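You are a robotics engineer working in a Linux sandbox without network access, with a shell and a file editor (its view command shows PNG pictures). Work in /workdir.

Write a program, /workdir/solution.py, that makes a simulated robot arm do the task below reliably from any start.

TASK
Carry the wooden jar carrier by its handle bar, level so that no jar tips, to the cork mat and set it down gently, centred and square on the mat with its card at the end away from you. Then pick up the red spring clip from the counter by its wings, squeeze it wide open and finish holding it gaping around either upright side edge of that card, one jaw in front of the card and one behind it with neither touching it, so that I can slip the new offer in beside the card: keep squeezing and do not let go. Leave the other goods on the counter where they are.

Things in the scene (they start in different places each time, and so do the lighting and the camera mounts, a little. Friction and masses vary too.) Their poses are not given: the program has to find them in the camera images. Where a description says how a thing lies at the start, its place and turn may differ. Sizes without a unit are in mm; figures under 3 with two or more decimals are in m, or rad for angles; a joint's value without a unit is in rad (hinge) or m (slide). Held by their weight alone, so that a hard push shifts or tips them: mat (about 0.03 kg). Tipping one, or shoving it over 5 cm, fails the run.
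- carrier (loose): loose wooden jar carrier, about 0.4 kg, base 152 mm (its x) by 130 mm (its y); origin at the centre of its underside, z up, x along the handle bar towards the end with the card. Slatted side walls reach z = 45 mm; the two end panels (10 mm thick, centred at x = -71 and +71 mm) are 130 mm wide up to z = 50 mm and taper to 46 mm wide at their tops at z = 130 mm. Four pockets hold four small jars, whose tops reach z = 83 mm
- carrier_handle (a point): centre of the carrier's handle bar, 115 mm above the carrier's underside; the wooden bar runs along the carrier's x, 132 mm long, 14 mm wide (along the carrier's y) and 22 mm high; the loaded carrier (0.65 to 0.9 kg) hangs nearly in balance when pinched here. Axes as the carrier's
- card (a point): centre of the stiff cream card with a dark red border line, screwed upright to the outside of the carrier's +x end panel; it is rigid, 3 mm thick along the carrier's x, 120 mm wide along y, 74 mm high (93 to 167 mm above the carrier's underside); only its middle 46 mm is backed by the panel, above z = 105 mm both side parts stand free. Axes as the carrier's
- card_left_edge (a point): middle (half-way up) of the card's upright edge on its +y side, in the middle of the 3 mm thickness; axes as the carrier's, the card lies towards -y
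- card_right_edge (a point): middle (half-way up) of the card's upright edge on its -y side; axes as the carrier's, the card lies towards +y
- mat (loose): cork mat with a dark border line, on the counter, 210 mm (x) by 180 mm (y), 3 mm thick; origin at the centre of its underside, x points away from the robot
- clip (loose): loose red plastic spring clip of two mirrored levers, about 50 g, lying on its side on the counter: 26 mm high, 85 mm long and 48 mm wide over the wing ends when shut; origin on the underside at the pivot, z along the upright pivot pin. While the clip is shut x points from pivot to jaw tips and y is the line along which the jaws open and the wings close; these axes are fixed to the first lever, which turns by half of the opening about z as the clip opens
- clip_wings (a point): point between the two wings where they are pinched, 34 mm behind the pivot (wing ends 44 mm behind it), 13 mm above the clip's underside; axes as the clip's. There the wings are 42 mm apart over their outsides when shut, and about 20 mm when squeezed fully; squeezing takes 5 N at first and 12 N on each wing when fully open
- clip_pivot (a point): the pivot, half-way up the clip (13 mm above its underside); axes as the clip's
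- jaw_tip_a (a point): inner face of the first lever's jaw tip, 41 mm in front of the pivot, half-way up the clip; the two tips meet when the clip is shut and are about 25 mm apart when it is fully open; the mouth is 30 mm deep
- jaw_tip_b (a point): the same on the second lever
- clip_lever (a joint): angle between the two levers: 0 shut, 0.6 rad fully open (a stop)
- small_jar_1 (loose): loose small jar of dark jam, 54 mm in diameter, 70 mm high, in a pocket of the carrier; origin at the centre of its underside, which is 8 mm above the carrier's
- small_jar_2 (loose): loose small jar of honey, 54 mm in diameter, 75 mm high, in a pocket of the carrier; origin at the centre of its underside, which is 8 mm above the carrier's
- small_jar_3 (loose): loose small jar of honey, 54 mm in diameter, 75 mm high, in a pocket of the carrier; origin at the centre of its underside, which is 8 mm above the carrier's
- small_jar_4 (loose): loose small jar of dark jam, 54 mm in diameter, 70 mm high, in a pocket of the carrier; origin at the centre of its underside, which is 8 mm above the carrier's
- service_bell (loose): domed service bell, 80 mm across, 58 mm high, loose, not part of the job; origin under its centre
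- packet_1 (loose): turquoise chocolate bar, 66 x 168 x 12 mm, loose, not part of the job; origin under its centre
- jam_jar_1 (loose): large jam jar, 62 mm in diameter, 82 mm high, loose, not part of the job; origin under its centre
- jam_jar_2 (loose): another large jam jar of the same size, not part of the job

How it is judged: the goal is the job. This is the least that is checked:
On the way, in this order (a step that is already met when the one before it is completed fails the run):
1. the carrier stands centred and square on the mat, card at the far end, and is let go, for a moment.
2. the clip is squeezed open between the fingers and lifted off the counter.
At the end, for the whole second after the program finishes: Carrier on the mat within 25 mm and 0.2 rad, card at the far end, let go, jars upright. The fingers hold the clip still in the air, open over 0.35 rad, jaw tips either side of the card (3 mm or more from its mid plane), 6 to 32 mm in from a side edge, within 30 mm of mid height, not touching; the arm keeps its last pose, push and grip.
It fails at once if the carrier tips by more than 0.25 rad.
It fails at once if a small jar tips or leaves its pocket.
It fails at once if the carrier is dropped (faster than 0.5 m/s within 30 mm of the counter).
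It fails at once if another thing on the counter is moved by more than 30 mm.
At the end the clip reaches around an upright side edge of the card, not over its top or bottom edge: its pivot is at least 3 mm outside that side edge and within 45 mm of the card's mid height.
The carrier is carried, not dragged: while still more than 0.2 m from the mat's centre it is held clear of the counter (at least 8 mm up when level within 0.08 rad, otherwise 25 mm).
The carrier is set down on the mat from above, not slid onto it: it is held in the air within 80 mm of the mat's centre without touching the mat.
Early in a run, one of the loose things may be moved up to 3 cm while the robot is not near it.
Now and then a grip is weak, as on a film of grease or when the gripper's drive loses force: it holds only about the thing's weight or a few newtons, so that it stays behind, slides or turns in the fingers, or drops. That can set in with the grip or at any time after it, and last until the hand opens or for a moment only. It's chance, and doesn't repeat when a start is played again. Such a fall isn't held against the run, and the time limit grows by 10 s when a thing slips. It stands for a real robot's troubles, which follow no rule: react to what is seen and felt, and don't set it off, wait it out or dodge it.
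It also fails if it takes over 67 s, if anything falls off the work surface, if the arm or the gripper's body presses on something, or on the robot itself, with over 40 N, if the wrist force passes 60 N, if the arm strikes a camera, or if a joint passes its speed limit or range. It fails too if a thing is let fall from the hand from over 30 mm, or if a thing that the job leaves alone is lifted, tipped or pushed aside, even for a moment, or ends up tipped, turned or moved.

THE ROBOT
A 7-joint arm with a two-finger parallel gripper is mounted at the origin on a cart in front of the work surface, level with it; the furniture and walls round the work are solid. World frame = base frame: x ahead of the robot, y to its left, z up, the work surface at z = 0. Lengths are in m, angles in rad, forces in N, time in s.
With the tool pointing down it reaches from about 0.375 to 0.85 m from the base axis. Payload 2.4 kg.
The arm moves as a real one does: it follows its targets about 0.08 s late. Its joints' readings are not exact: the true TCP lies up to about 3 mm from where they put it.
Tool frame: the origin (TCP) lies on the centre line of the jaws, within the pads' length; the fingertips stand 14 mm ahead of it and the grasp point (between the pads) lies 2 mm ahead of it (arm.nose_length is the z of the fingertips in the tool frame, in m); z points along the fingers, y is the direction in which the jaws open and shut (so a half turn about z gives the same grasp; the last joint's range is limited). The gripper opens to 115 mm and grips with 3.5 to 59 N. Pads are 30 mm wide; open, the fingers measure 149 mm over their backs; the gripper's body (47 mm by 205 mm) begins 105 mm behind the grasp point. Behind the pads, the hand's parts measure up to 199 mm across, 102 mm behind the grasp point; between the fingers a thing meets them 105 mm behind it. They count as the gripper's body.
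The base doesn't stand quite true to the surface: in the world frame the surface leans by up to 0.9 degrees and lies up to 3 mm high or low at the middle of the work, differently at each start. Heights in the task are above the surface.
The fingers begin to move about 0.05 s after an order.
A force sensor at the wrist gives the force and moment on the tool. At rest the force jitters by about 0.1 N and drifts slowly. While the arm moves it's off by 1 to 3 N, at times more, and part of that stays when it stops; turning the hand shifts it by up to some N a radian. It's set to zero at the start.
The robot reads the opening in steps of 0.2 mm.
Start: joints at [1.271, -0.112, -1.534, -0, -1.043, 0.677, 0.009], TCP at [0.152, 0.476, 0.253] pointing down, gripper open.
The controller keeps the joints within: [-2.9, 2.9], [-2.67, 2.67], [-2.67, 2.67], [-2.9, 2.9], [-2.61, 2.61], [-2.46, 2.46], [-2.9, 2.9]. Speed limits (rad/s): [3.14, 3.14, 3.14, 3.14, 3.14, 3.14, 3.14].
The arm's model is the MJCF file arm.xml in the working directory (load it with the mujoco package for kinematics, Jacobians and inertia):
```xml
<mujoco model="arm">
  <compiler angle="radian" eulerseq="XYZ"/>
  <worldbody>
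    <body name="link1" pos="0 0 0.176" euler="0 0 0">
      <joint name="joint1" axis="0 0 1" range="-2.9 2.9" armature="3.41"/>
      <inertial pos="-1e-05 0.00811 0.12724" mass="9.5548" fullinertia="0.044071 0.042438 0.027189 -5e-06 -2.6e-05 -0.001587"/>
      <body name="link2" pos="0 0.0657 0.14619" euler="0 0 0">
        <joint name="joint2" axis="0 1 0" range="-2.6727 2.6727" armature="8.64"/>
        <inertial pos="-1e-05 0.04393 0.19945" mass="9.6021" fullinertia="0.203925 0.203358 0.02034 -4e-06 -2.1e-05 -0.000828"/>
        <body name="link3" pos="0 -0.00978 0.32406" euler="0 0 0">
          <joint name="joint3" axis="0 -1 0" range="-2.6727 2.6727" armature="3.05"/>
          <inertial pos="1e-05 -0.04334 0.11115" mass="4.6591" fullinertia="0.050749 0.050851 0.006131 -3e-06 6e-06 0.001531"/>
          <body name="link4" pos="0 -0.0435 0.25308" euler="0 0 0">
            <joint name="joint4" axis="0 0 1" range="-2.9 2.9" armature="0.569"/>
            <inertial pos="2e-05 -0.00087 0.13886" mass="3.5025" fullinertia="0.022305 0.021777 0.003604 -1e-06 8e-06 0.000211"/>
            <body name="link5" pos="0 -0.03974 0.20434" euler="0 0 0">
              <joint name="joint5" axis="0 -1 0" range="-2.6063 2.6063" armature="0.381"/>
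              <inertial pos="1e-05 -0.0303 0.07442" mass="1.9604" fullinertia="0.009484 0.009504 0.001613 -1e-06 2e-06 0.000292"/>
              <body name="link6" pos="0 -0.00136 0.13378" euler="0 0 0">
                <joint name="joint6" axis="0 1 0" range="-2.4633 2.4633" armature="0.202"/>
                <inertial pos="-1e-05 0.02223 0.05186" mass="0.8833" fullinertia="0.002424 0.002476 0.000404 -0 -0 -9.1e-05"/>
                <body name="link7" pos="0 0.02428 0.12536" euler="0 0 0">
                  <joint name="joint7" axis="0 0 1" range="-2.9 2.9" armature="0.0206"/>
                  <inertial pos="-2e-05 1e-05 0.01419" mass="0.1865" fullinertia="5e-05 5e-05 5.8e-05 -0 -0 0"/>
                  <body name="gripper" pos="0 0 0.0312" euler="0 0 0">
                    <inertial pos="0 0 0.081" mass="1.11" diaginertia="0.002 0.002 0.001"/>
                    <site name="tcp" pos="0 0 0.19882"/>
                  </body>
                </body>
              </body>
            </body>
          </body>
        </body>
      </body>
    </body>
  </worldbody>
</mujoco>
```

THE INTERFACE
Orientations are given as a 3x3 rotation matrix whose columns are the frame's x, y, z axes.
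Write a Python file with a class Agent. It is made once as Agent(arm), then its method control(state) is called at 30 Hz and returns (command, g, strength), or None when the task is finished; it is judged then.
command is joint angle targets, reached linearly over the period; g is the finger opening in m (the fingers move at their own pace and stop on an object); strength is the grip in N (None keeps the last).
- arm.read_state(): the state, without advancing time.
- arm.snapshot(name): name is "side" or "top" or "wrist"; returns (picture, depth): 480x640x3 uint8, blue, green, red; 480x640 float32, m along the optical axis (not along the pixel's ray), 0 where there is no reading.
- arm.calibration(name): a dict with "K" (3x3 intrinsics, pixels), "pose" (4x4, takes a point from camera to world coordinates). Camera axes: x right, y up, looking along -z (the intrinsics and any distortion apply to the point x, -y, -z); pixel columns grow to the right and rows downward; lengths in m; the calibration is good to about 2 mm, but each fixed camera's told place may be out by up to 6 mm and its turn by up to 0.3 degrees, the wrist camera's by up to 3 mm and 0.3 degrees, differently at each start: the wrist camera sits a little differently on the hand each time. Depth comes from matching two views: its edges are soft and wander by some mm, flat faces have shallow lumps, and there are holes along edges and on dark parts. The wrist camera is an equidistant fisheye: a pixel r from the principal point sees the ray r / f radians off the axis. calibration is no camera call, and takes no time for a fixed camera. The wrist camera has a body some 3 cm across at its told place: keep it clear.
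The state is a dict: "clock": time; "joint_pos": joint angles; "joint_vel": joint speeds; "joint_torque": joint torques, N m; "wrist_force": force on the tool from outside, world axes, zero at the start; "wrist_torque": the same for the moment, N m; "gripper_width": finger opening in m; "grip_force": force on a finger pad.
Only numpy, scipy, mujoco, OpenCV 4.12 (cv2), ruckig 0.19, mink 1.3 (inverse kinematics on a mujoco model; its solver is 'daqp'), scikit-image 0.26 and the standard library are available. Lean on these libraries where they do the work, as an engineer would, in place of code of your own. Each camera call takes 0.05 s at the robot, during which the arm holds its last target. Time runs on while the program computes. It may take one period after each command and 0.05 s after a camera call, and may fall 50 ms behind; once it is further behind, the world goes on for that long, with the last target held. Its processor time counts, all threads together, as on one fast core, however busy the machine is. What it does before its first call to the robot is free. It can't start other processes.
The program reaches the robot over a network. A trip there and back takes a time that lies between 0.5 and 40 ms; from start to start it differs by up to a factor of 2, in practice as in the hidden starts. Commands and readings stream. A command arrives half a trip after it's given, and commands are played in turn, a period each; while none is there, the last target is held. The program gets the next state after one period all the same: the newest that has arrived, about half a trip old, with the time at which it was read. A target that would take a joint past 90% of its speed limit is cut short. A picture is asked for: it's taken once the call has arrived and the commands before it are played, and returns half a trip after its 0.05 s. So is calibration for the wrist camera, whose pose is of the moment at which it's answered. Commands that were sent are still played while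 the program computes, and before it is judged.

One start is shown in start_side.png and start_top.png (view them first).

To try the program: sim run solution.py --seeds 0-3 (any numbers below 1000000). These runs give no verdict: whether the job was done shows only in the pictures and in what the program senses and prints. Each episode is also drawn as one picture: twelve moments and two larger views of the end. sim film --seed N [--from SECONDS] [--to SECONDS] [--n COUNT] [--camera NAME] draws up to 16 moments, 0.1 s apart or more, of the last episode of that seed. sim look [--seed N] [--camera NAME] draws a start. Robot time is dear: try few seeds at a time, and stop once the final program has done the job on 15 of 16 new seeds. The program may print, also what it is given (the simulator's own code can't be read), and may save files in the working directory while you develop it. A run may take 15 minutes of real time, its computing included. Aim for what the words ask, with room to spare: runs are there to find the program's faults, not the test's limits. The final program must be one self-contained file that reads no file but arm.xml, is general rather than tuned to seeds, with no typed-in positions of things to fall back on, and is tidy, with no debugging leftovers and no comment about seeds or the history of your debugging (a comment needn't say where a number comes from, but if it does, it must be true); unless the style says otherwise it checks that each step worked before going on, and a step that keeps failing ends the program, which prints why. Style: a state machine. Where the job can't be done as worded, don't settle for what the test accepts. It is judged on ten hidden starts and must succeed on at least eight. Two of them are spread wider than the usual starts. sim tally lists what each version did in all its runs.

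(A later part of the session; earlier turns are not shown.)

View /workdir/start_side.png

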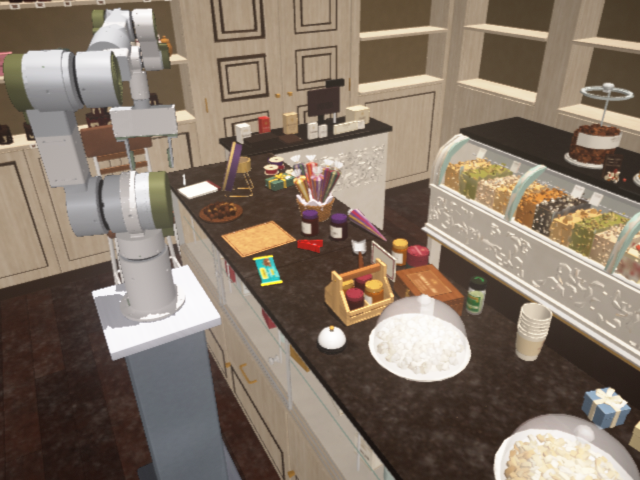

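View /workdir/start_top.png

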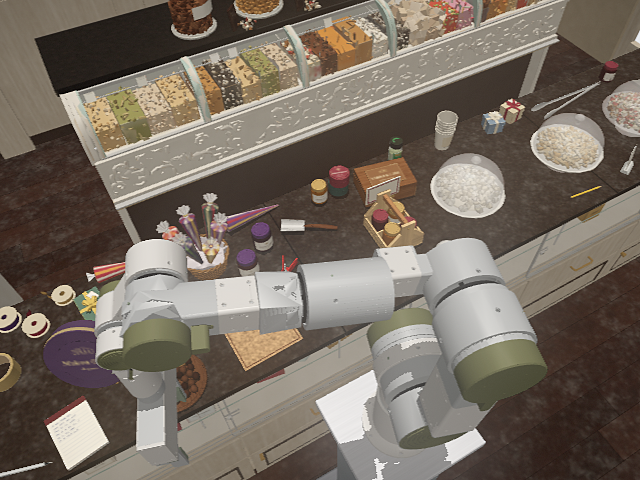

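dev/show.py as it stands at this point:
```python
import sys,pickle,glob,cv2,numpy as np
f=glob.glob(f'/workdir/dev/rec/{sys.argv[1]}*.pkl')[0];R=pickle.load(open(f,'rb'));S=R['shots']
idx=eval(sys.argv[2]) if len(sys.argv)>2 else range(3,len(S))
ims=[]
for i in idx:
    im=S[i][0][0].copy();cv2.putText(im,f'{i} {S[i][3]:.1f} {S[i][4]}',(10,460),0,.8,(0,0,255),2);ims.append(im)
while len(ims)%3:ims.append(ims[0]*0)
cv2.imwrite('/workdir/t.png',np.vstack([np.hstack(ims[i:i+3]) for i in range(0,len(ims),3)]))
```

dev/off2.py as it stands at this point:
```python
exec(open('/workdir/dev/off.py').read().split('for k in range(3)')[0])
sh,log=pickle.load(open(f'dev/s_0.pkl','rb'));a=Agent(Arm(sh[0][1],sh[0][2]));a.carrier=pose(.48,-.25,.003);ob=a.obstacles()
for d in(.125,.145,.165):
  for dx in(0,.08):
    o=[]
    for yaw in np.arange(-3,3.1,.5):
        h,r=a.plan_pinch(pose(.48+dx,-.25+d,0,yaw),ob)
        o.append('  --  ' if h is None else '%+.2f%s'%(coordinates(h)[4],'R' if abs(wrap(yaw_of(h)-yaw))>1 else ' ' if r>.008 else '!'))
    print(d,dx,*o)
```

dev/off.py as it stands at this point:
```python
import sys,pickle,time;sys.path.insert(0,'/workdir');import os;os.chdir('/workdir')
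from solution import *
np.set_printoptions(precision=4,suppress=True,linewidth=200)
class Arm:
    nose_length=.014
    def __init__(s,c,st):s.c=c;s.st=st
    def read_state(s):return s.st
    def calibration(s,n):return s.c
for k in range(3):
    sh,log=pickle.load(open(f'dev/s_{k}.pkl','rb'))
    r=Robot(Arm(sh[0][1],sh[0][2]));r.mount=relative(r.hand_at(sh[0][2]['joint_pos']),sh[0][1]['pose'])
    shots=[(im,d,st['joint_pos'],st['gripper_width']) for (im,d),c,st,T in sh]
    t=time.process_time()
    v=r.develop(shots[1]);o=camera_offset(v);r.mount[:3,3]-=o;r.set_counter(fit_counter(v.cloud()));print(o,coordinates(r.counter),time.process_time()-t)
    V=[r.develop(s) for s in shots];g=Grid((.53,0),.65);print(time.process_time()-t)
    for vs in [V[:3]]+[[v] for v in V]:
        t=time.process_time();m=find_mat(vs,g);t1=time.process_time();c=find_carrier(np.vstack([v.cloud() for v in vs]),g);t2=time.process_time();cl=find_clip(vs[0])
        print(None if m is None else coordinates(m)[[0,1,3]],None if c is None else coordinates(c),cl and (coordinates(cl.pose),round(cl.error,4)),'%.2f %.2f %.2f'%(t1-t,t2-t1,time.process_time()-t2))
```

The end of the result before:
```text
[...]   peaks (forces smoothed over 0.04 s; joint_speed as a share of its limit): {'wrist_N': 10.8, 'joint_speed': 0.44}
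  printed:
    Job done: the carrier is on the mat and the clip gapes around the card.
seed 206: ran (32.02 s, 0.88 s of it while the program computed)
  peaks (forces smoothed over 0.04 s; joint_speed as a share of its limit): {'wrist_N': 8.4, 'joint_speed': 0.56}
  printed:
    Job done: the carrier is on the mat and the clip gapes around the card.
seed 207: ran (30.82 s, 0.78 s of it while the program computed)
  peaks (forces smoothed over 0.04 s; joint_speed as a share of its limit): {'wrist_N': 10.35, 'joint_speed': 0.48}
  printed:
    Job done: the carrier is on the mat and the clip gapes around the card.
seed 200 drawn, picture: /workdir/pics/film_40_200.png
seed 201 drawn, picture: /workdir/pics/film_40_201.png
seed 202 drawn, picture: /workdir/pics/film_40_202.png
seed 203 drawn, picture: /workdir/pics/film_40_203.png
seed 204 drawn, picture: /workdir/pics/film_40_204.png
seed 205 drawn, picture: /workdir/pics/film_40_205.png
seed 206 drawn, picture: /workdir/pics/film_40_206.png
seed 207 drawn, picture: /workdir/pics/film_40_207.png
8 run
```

```bash
cd /workdir; cat > dev/ends.py <<'E'
import sys,glob,cv2,numpy as np,os
t=[]
for s in range(int(sys.argv[1]),int(sys.argv[2])+1):
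    f=max(glob.glob(f'/workdir/pics/film_*_{s}.png'),key=os.path.getmtime);im=cv2.imread(f)
    a=cv2.resize(im[675:1000,60:540],(480,325));b=np.hstack([cv2.resize(im[60:180,90:250],(240,180)),cv2.resize(im[510:630,990:1150],(240,180))])
    x=np.vstack([a,b]);cv2.putText(x,str(s),(5,315),0,.9,(0,255,255),2);t.append(x)
cv2.imwrite('/workdir/t.png',np.vstack([np.hstack(t[i:i+4]) for i in range(0,len(t),4)]))
E
python dev/ends.py 200 207
```

View /workdir/t.png

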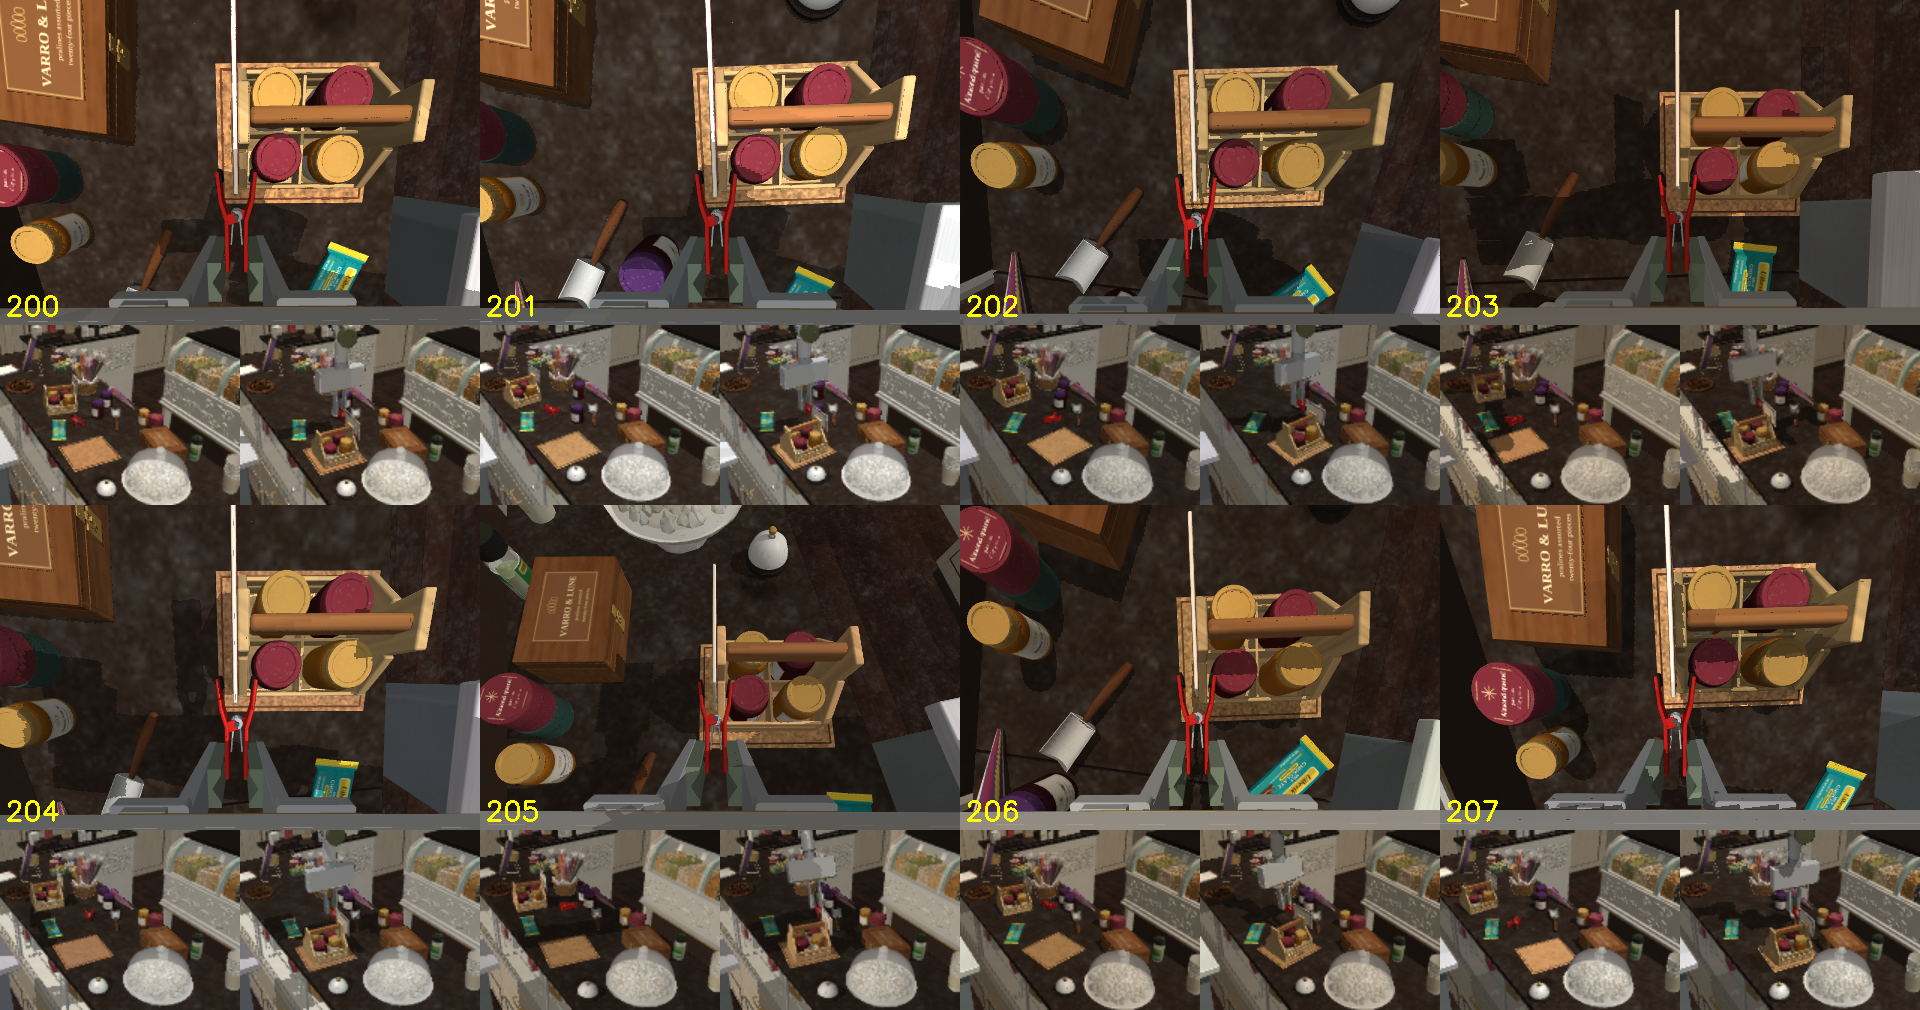

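```bash
cd /workdir; python -c "
import cv2,numpy as np
im=cv2.imread('pics/film_40_205.png')
cv2.imwrite('t2.png',np.hstack([cv2.resize(im[780:960,200:380],(720,720),interpolation=cv2.INTER_CUBIC),cv2.resize(im[780:960,860:1040],(720,720),interpolation=cv2.INTER_CUBIC)]))"
sim run solution.py --seeds 208-215 | tee dev/f2.txt | grep -v -e drawn -e printed; python dev/ends.py 208 215
```

View /workdir/t2.png

View /workdir/t.png

```text
seed 208: ran (33.29 s, 0.85 s of it while the program computed)
  peaks (forces smoothed over 0.04 s; joint_speed as a share of its limit): {'wrist_N': 10.48, 'joint_speed': 0.5}
    Job done: the carrier is on the mat and the clip gapes around the card.
seed 209: ran (29.71 s, 0.76 s of it while the program computed)
  peaks (forces smoothed over 0.04 s; joint_speed as a share of its limit): {'wrist_N': 9.93, 'joint_speed': 0.47}
    Job done: the carrier is on the mat and the clip gapes around the card.
seed 210: ran (30.93 s, 0.64 s of it while the program computed)
  peaks (forces smoothed over 0.04 s; joint_speed as a share of its limit): {'wrist_N': 9.45, 'joint_speed': 0.59}
    Job done: the carrier is on the mat and the clip gapes around the card.
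seed 211: ran (30.02 s, 0.72 s of it while the program computed)
  peaks (forces smoothed over 0.04 s; joint_speed as a share of its limit): {'wrist_N': 10.86, 'joint_speed': 0.41}
    Job done: the carrier is on the mat and the clip gapes around the card.
seed 212: ran (29.67 s, 0.73 s of it while the program computed)
  peaks (forces smoothed over 0.04 s; joint_speed as a share of its limit): {'wrist_N': 10.04, 'joint_speed': 0.65}
    Job done: the carrier is on the mat and the clip gapes around the card.
seed 213: ran (30.54 s, 0.89 s of it while the program computed)
  peaks (forces smoothed over 0.04 s; joint_speed as a share of its limit): {'wrist_N': 10.03, 'joint_speed': 0.59}
    Job done: the carrier is on the mat and the clip gapes around the card.
seed 214: ran (29.62 s, 0.66 s of it while the program computed)
  peaks (forces smoothed over 0.04 s; joint_speed as a share of its limit): {'wrist_N': 8.47, 'joint_speed': 0.48}
    Job done: the carrier is on the mat and the clip gapes around the card.
seed 215: ran (31.52 s, 0.84 s of it while the program computed)
  peaks (forces smoothed over 0.04 s; joint_speed as a share of its limit): {'wrist_N': 8.91, 'joint_speed': 0.36}
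    Job done: the carrier is on the mat and the clip gapes around the card.
8 run
```

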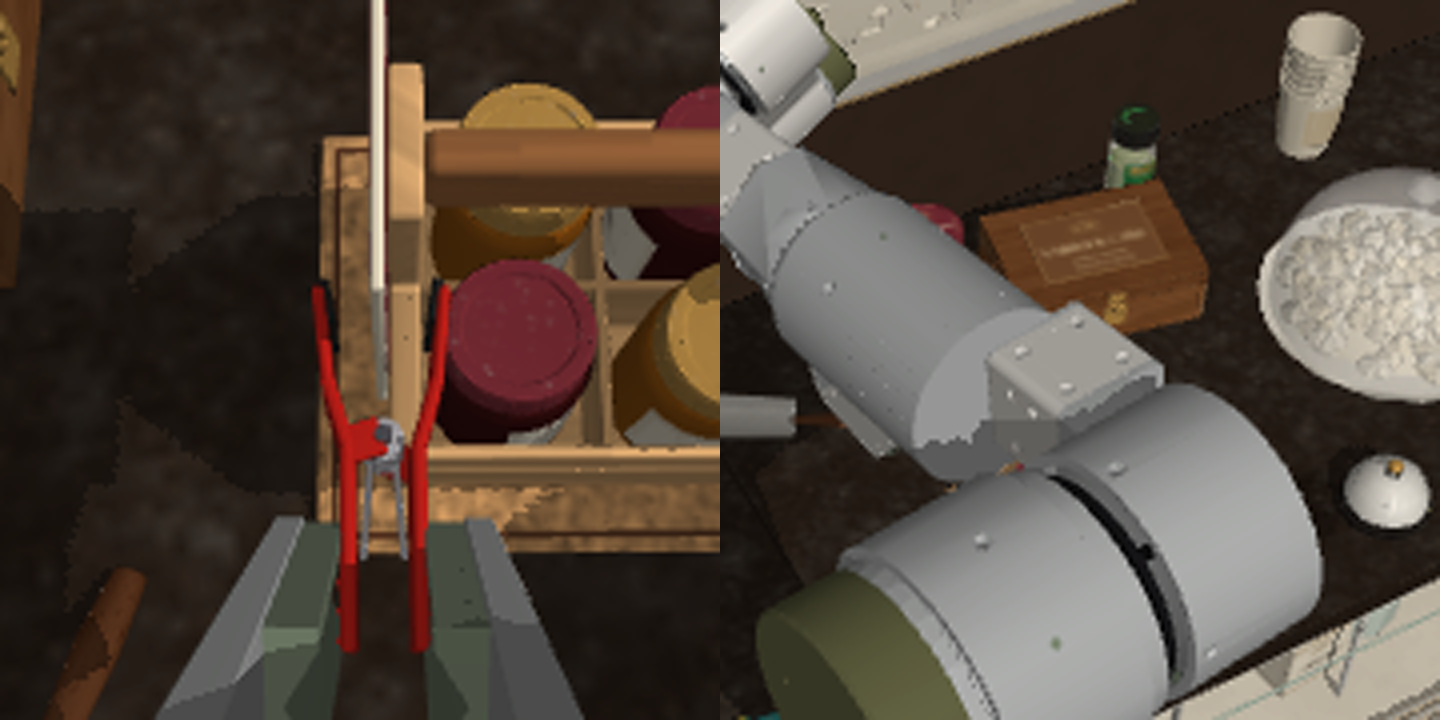

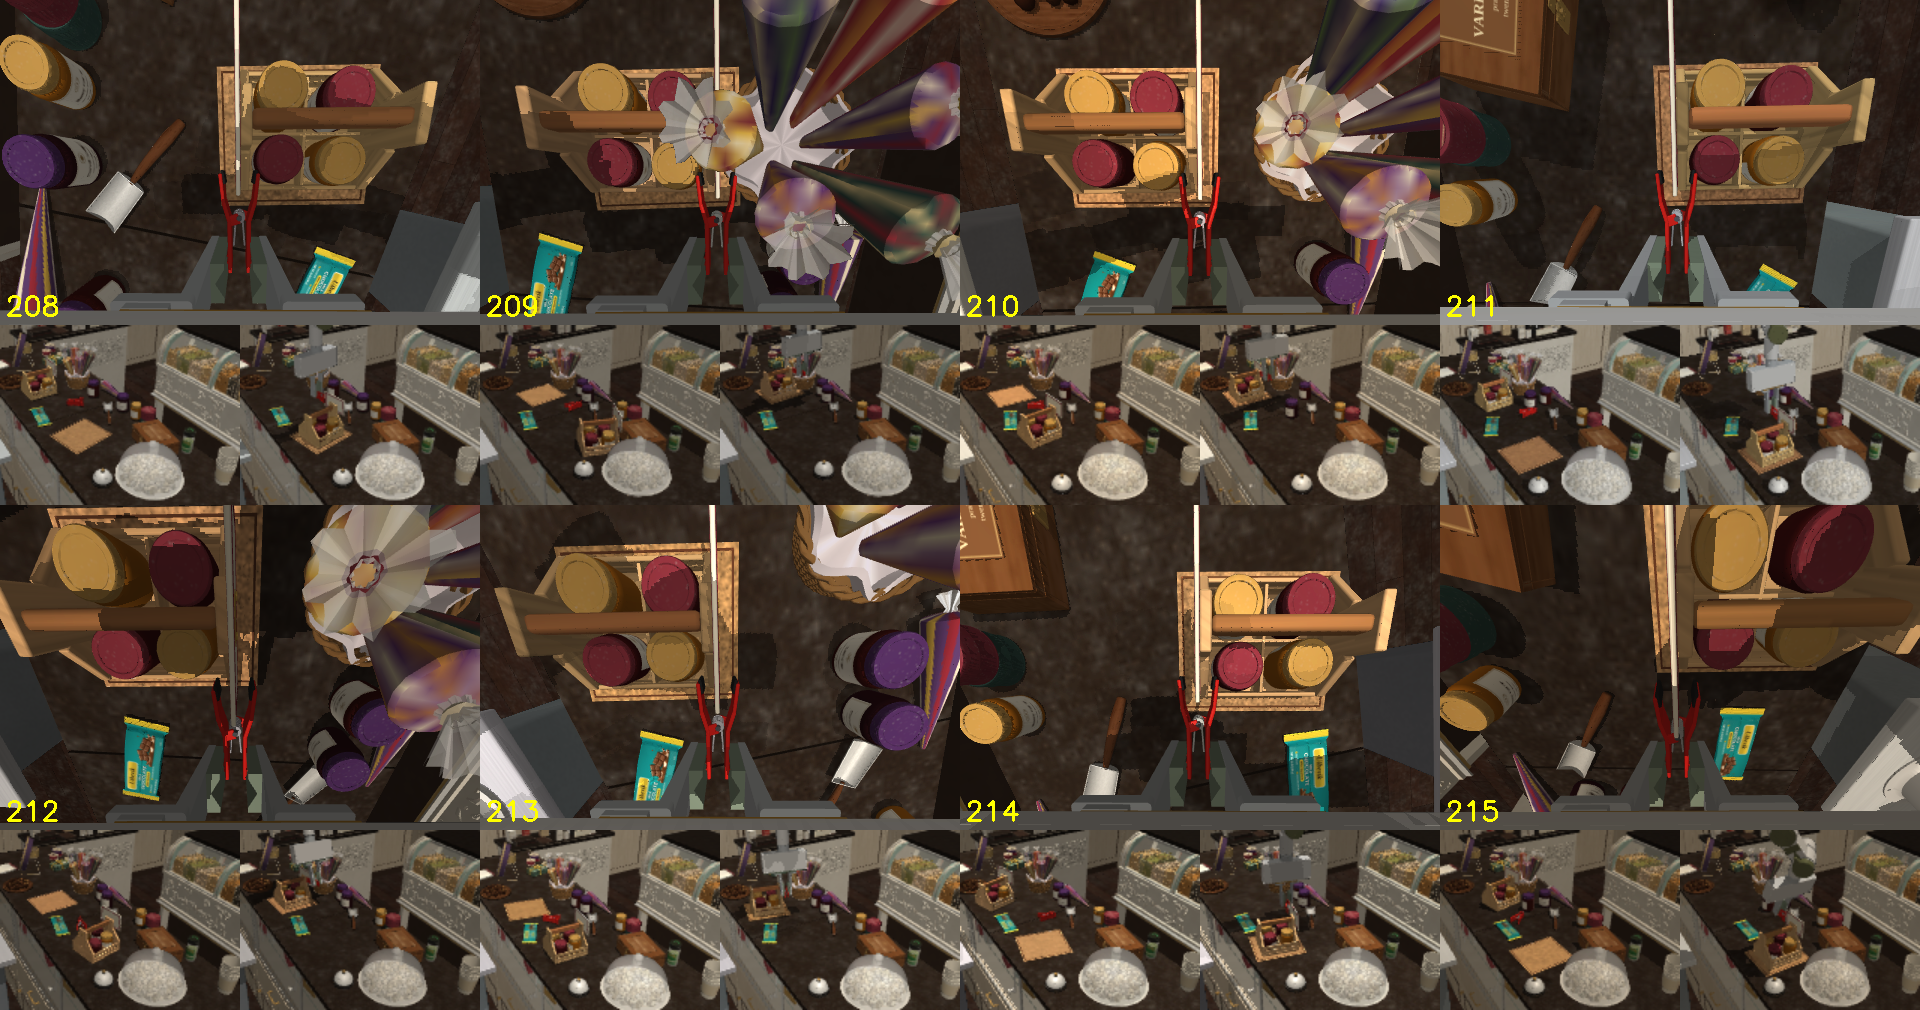

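```bash
cd /workdir; sim film --seed 209 --from 12 --to 18 --n 12 --camera wrist; sim film --seed 209 --from 12 --to 29.5 --n 12 --camera side; cp $(ls -t pics/* | head -1) t.png; cp $(ls -t pics/* | sed -n 2p) t2.png
```

View /workdir/t2.png

View /workdir/t.png

```text
picture: /workdir/pics/part_0_209.png
picture: /workdir/pics/part_1_209.png
```

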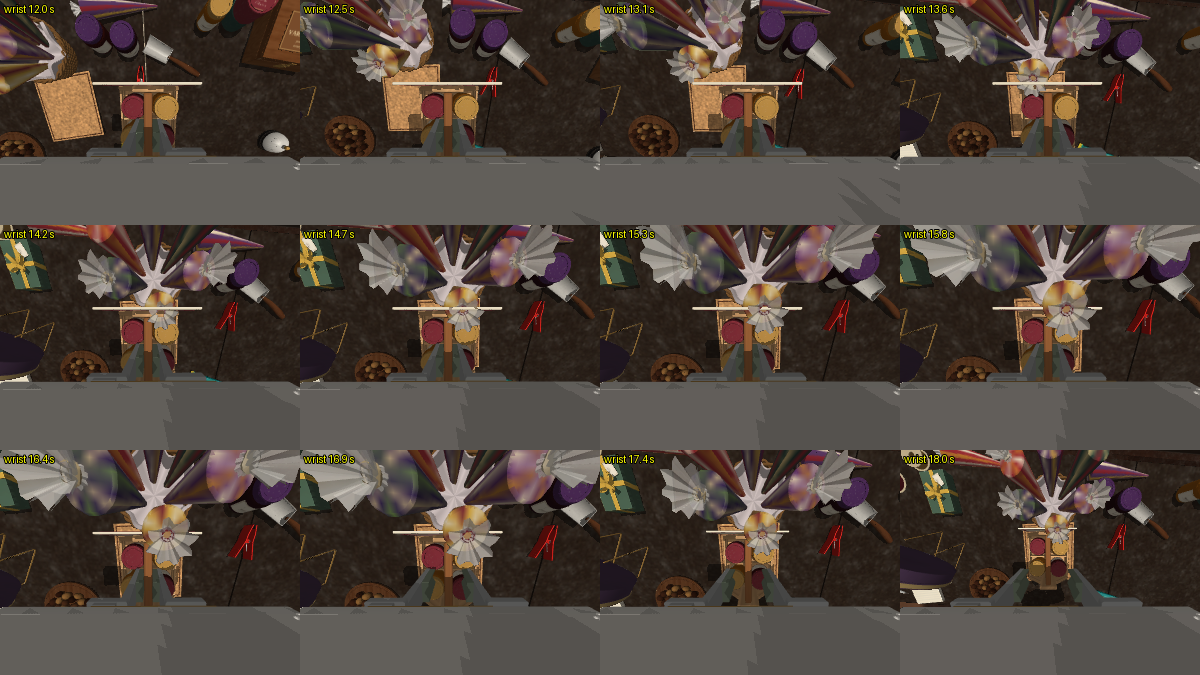

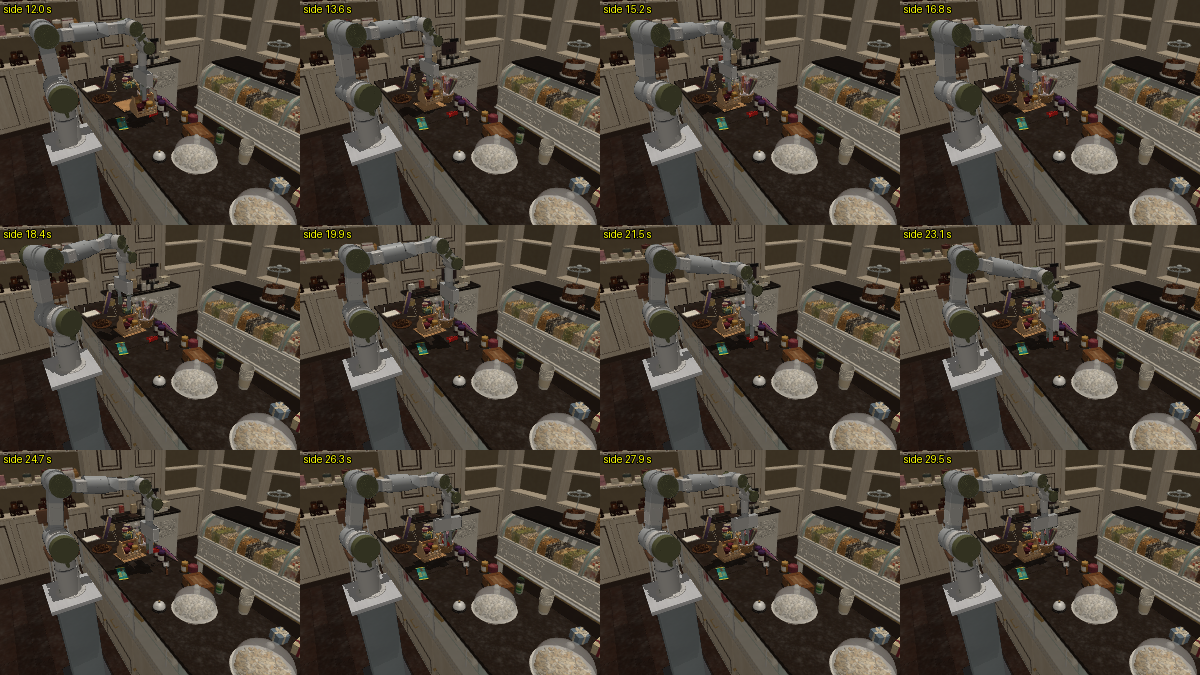

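```bash
cd /workdir; cat > dev/off4.py <<'E'
exec(open('/workdir/dev/off.py').read().split('for k in range(3)')[0])
import glob
R=pickle.load(open(glob.glob('dev/rec/17_*.pkl')[0],'rb'));g=R['goods'];g=g[g[:,2]>.095]
held=relative(pose(-.034,0,.02),np.eye(4))
for yaw in(-.25,0,.25):
  print('yaw',yaw,' (room near/far edge, mm; * = cone hides that edge)')
  for x in(.48,.50,.52,.54,.56):
    o=[]
    for y in(.14,.18,.22,.26,.30):
      card=pose(x,y,.003,yaw)@pose(*CARD[0]);r=[]
      for side in(-1,1):
        e=card@pose(y=side*.06,yaw=-side*np.pi/2);way=[e@pose(d-.041,0,-.013)@np.linalg.inv(held) for d in(-.017,.018)]
        l=into(e,g);hid=((abs(l[:,0]+.005)<.015)&(abs(l[:,1])<.008)&(l[:,2]>0)).sum()>3
        r.append('%3.0f%s'%(1e3*clearance(way,hand_boxes(.019),g),'*' if hid else ' '))
      o.append('/'.join(r))
    print(x,'  '.join(o))
m=[]
for f in glob.glob('dev/o*.txt'):
    for l in open(f):
        if 'find_mat [' in l: m.append([float(v) for v in l.split('[')[1].split(']')[0].split()][:4])
m=np.unique(np.round(m,2),axis=0);print(m[m[:,1]>0][:,[0,1,3]])
E
python dev/off4.py; sim tally solution.py | tail -8
```

```text
yaw -0.25  (room near/far edge, mm; * = cone hides that edge)
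0.48 100 / -8   100 / -2    84 / -2    51 /  4    24 / 35 
0.5 100 / -8   100 / -8*   79 / -7    43 /  7    20 / 27 
0.52 100 / -8    99 / -8*   74 / -8*   39 / 11    18*/ 29 
0.54 100 / -8*   92 / -8*   69 / -7*   34 / 15*   17*/ 31 
0.56 100 / -8*   87 / -8*   65 / -6*   30 / 11*    7*/ 32 
yaw 0  (room near/far edge, mm; * = cone hides that edge)
0.48 100 / -2    77 / -2    40 /  4    20 / 35    11 / 70 
0.5 100 / -5    76 / -2    38 /  4    18 / 35    11 / 67 
0.52 100 / -7*   76 / -6*   38 /  4    18 / 31     9*/ 60 
0.54  97 / -8*   76 / -8*   38 /  3*    9*/ 31    -5*/ 58 
0.56  92 / -8*   75 / -8*   37 /  4*    3*/ 31*   -8*/ 58 
yaw 0.25  (room near/far edge, mm; * = cone hides that edge)
0.48  69 /  5    33 /  9    16 / 37    11 / 75    -8 / 45 
0.5  74 / -0    37 /  4    17 / 32    11*/ 71    -8*/ 52 
0.52  71 / -2    35 /  4    18 / 27    -6*/ 66    -8*/ 62 
0.54  68 / -2*   31 /  2*   11 / 23    -8*/ 61    -8*/ 74 
0.56  69 / -8*   33 / -8*   15*/ 18*   -8*/ 56    -8*/ 72 
[[ 0.44  0.23 -0.16]
 [ 0.45  0.15  0.11]
 [ 0.45  0.19  0.17]
 [ 0.45  0.22  0.17]
 [ 0.45  0.22  0.18]
 [ 0.45  0.23 -0.16]
 [ 0.45  0.23 -0.15]
 [ 0.46  0.17 -0.2 ]
 [ 0.46  0.2   0.08]
 [ 0.48  0.18 -0.2 ]
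 [ 0.48  0.18 -0.19]
 [ 0.49  0.18 -0.25]
 [ 0.5   0.22 -0.07]
 [ 0.5   0.22 -0.06]
 [ 0.5   0.24 -0.06]]
version 10, dev/run.py: 1 runs, on seeds 15; peak wrist force 9 N, highest fall 97 mm, largest shift of a thing to be left alone 0 mm
version 11, dev/run.py: 1 runs, on seeds 5; peak wrist force 10 N, highest fall 1 mm, largest shift of a thing to be left alone 0 mm
version 12, dev/run.py: 1 runs, on seeds 7; peak wrist force 9 N, highest fall 1 mm, largest shift of a thing to be left alone 0 mm
version 13, dev/run.py: 1 runs, on seeds 16; peak wrist force 10 N, highest fall 24 mm, largest shift of a thing to be left alone 0 mm
version 14, dev/run.py: 1 runs, on seeds 5; peak wrist force 10 N, highest fall 1 mm, largest shift of a thing to be left alone 0 mm
version 15, dev/run.py: 1 runs, on seeds 7; peak wrist force 9 N, highest fall 1 mm, largest shift of a thing to be left alone 0 mm
version 16, dev/run.py: 8 runs, on seeds 100-107; peak wrist force 11 N, highest fall 1 mm, largest shift of a thing to be left alone 0 mm
version 17, solution.py as it stands: 16 runs, on seeds 200-215; peak wrist force 11 N, highest fall 3 mm, largest shift of a thing to be left alone 0 mm
```

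```bash
cd /workdir; sim tally; md5sum solution.py; grep -n -i "seed\|debug\|pickle\|open(" solution.py; grep -n "#" solution.py | grep -v -- "-----"; rm -f t.png t2.png
```

```text
versions 1-5: 14 runs
version 6, dev/run.py: 1 runs, on seeds 4; peak wrist force 10 N, highest fall 1 mm, largest shift of a thing to be left alone 0 mm
version 7, dev/run.py: 1 runs, on seeds 12; peak wrist force 9 N, highest fall 30 mm, largest shift of a thing to be left alone 2 mm
version 8, dev/run.py: 1 runs, on seeds 13; peak wrist force 10 N, highest fall 1 mm, largest shift of a thing to be left alone 0 mm
version 9, dev/run.py: 1 runs, on seeds 14; peak wrist force 10 N, highest fall 74 mm, largest shift of a thing to be left alone 0 mm
version 10, dev/run.py: 1 runs, on seeds 15; peak wrist force 9 N, highest fall 97 mm, largest shift of a thing to be left alone 0 mm
version 11, dev/run.py: 1 runs, on seeds 5; peak wrist force 10 N, highest fall 1 mm, largest shift of a thing to be left alone 0 mm
version 12, dev/run.py: 1 runs, on seeds 7; peak wrist force 9 N, highest fall 1 mm, largest shift of a thing to be left alone 0 mm
version 13, dev/run.py: 1 runs, on seeds 16; peak wrist force 10 N, highest fall 24 mm, largest shift of a thing to be left alone 0 mm
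version 14, dev/run.py: 1 runs, on seeds 5; peak wrist force 10 N, highest fall 1 mm, largest shift of a thing to be left alone 0 mm
version 15, dev/run.py: 1 runs, on seeds 7; peak wrist force 9 N, highest fall 1 mm, largest shift of a thing to be left alone 0 mm
version 16, dev/run.py: 8 runs, on seeds 100-107; peak wrist force 11 N, highest fall 1 mm, largest shift of a thing to be left alone 0 mm
version 17, solution.py as it stands: 16 runs, on seeds 200-215; peak wrist force 11 N, highest fall 3 mm, largest shift of a thing to be left alone 0 mm
b060e2310fb12f29c301a083d9ed6f84  solution.py
27:# Hand
36:# Things. A box is (centre, half sizes) in the frame of its thing.
49:# How the job is done
51:SURVEY_RADII = (0.53, 0.60, 0.47)   # a repeated survey looks from elsewhere
59:PINCH_BEHIND_PIVOT = 0.027      # puts the flats on both sides of the pads' groove on the wings
62:SQUEEZE_ADVANCE = 0.007         # the wing ends swing back on the pads and push the clip ahead
70:# Limits as (linear, angular) pairs
632:        self.goods = np.empty((0, 3))   # points on everything that must be left alone
633:        self.held = None                # pose of the held thing in the hand frame
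634:        self.pinch = None               # hand pose at which the clip is taken
635:        self.lay_pose = None            # hand pose at which the clip can be laid down
765:        # The pads keep the bar centred and aligned; it can only slide and pitch between them.
815:        # Things that stand close beside either end cannot be given the full berth.
1092:            # The clip has shut on the card and holds itself there: squeeze it anew.
```

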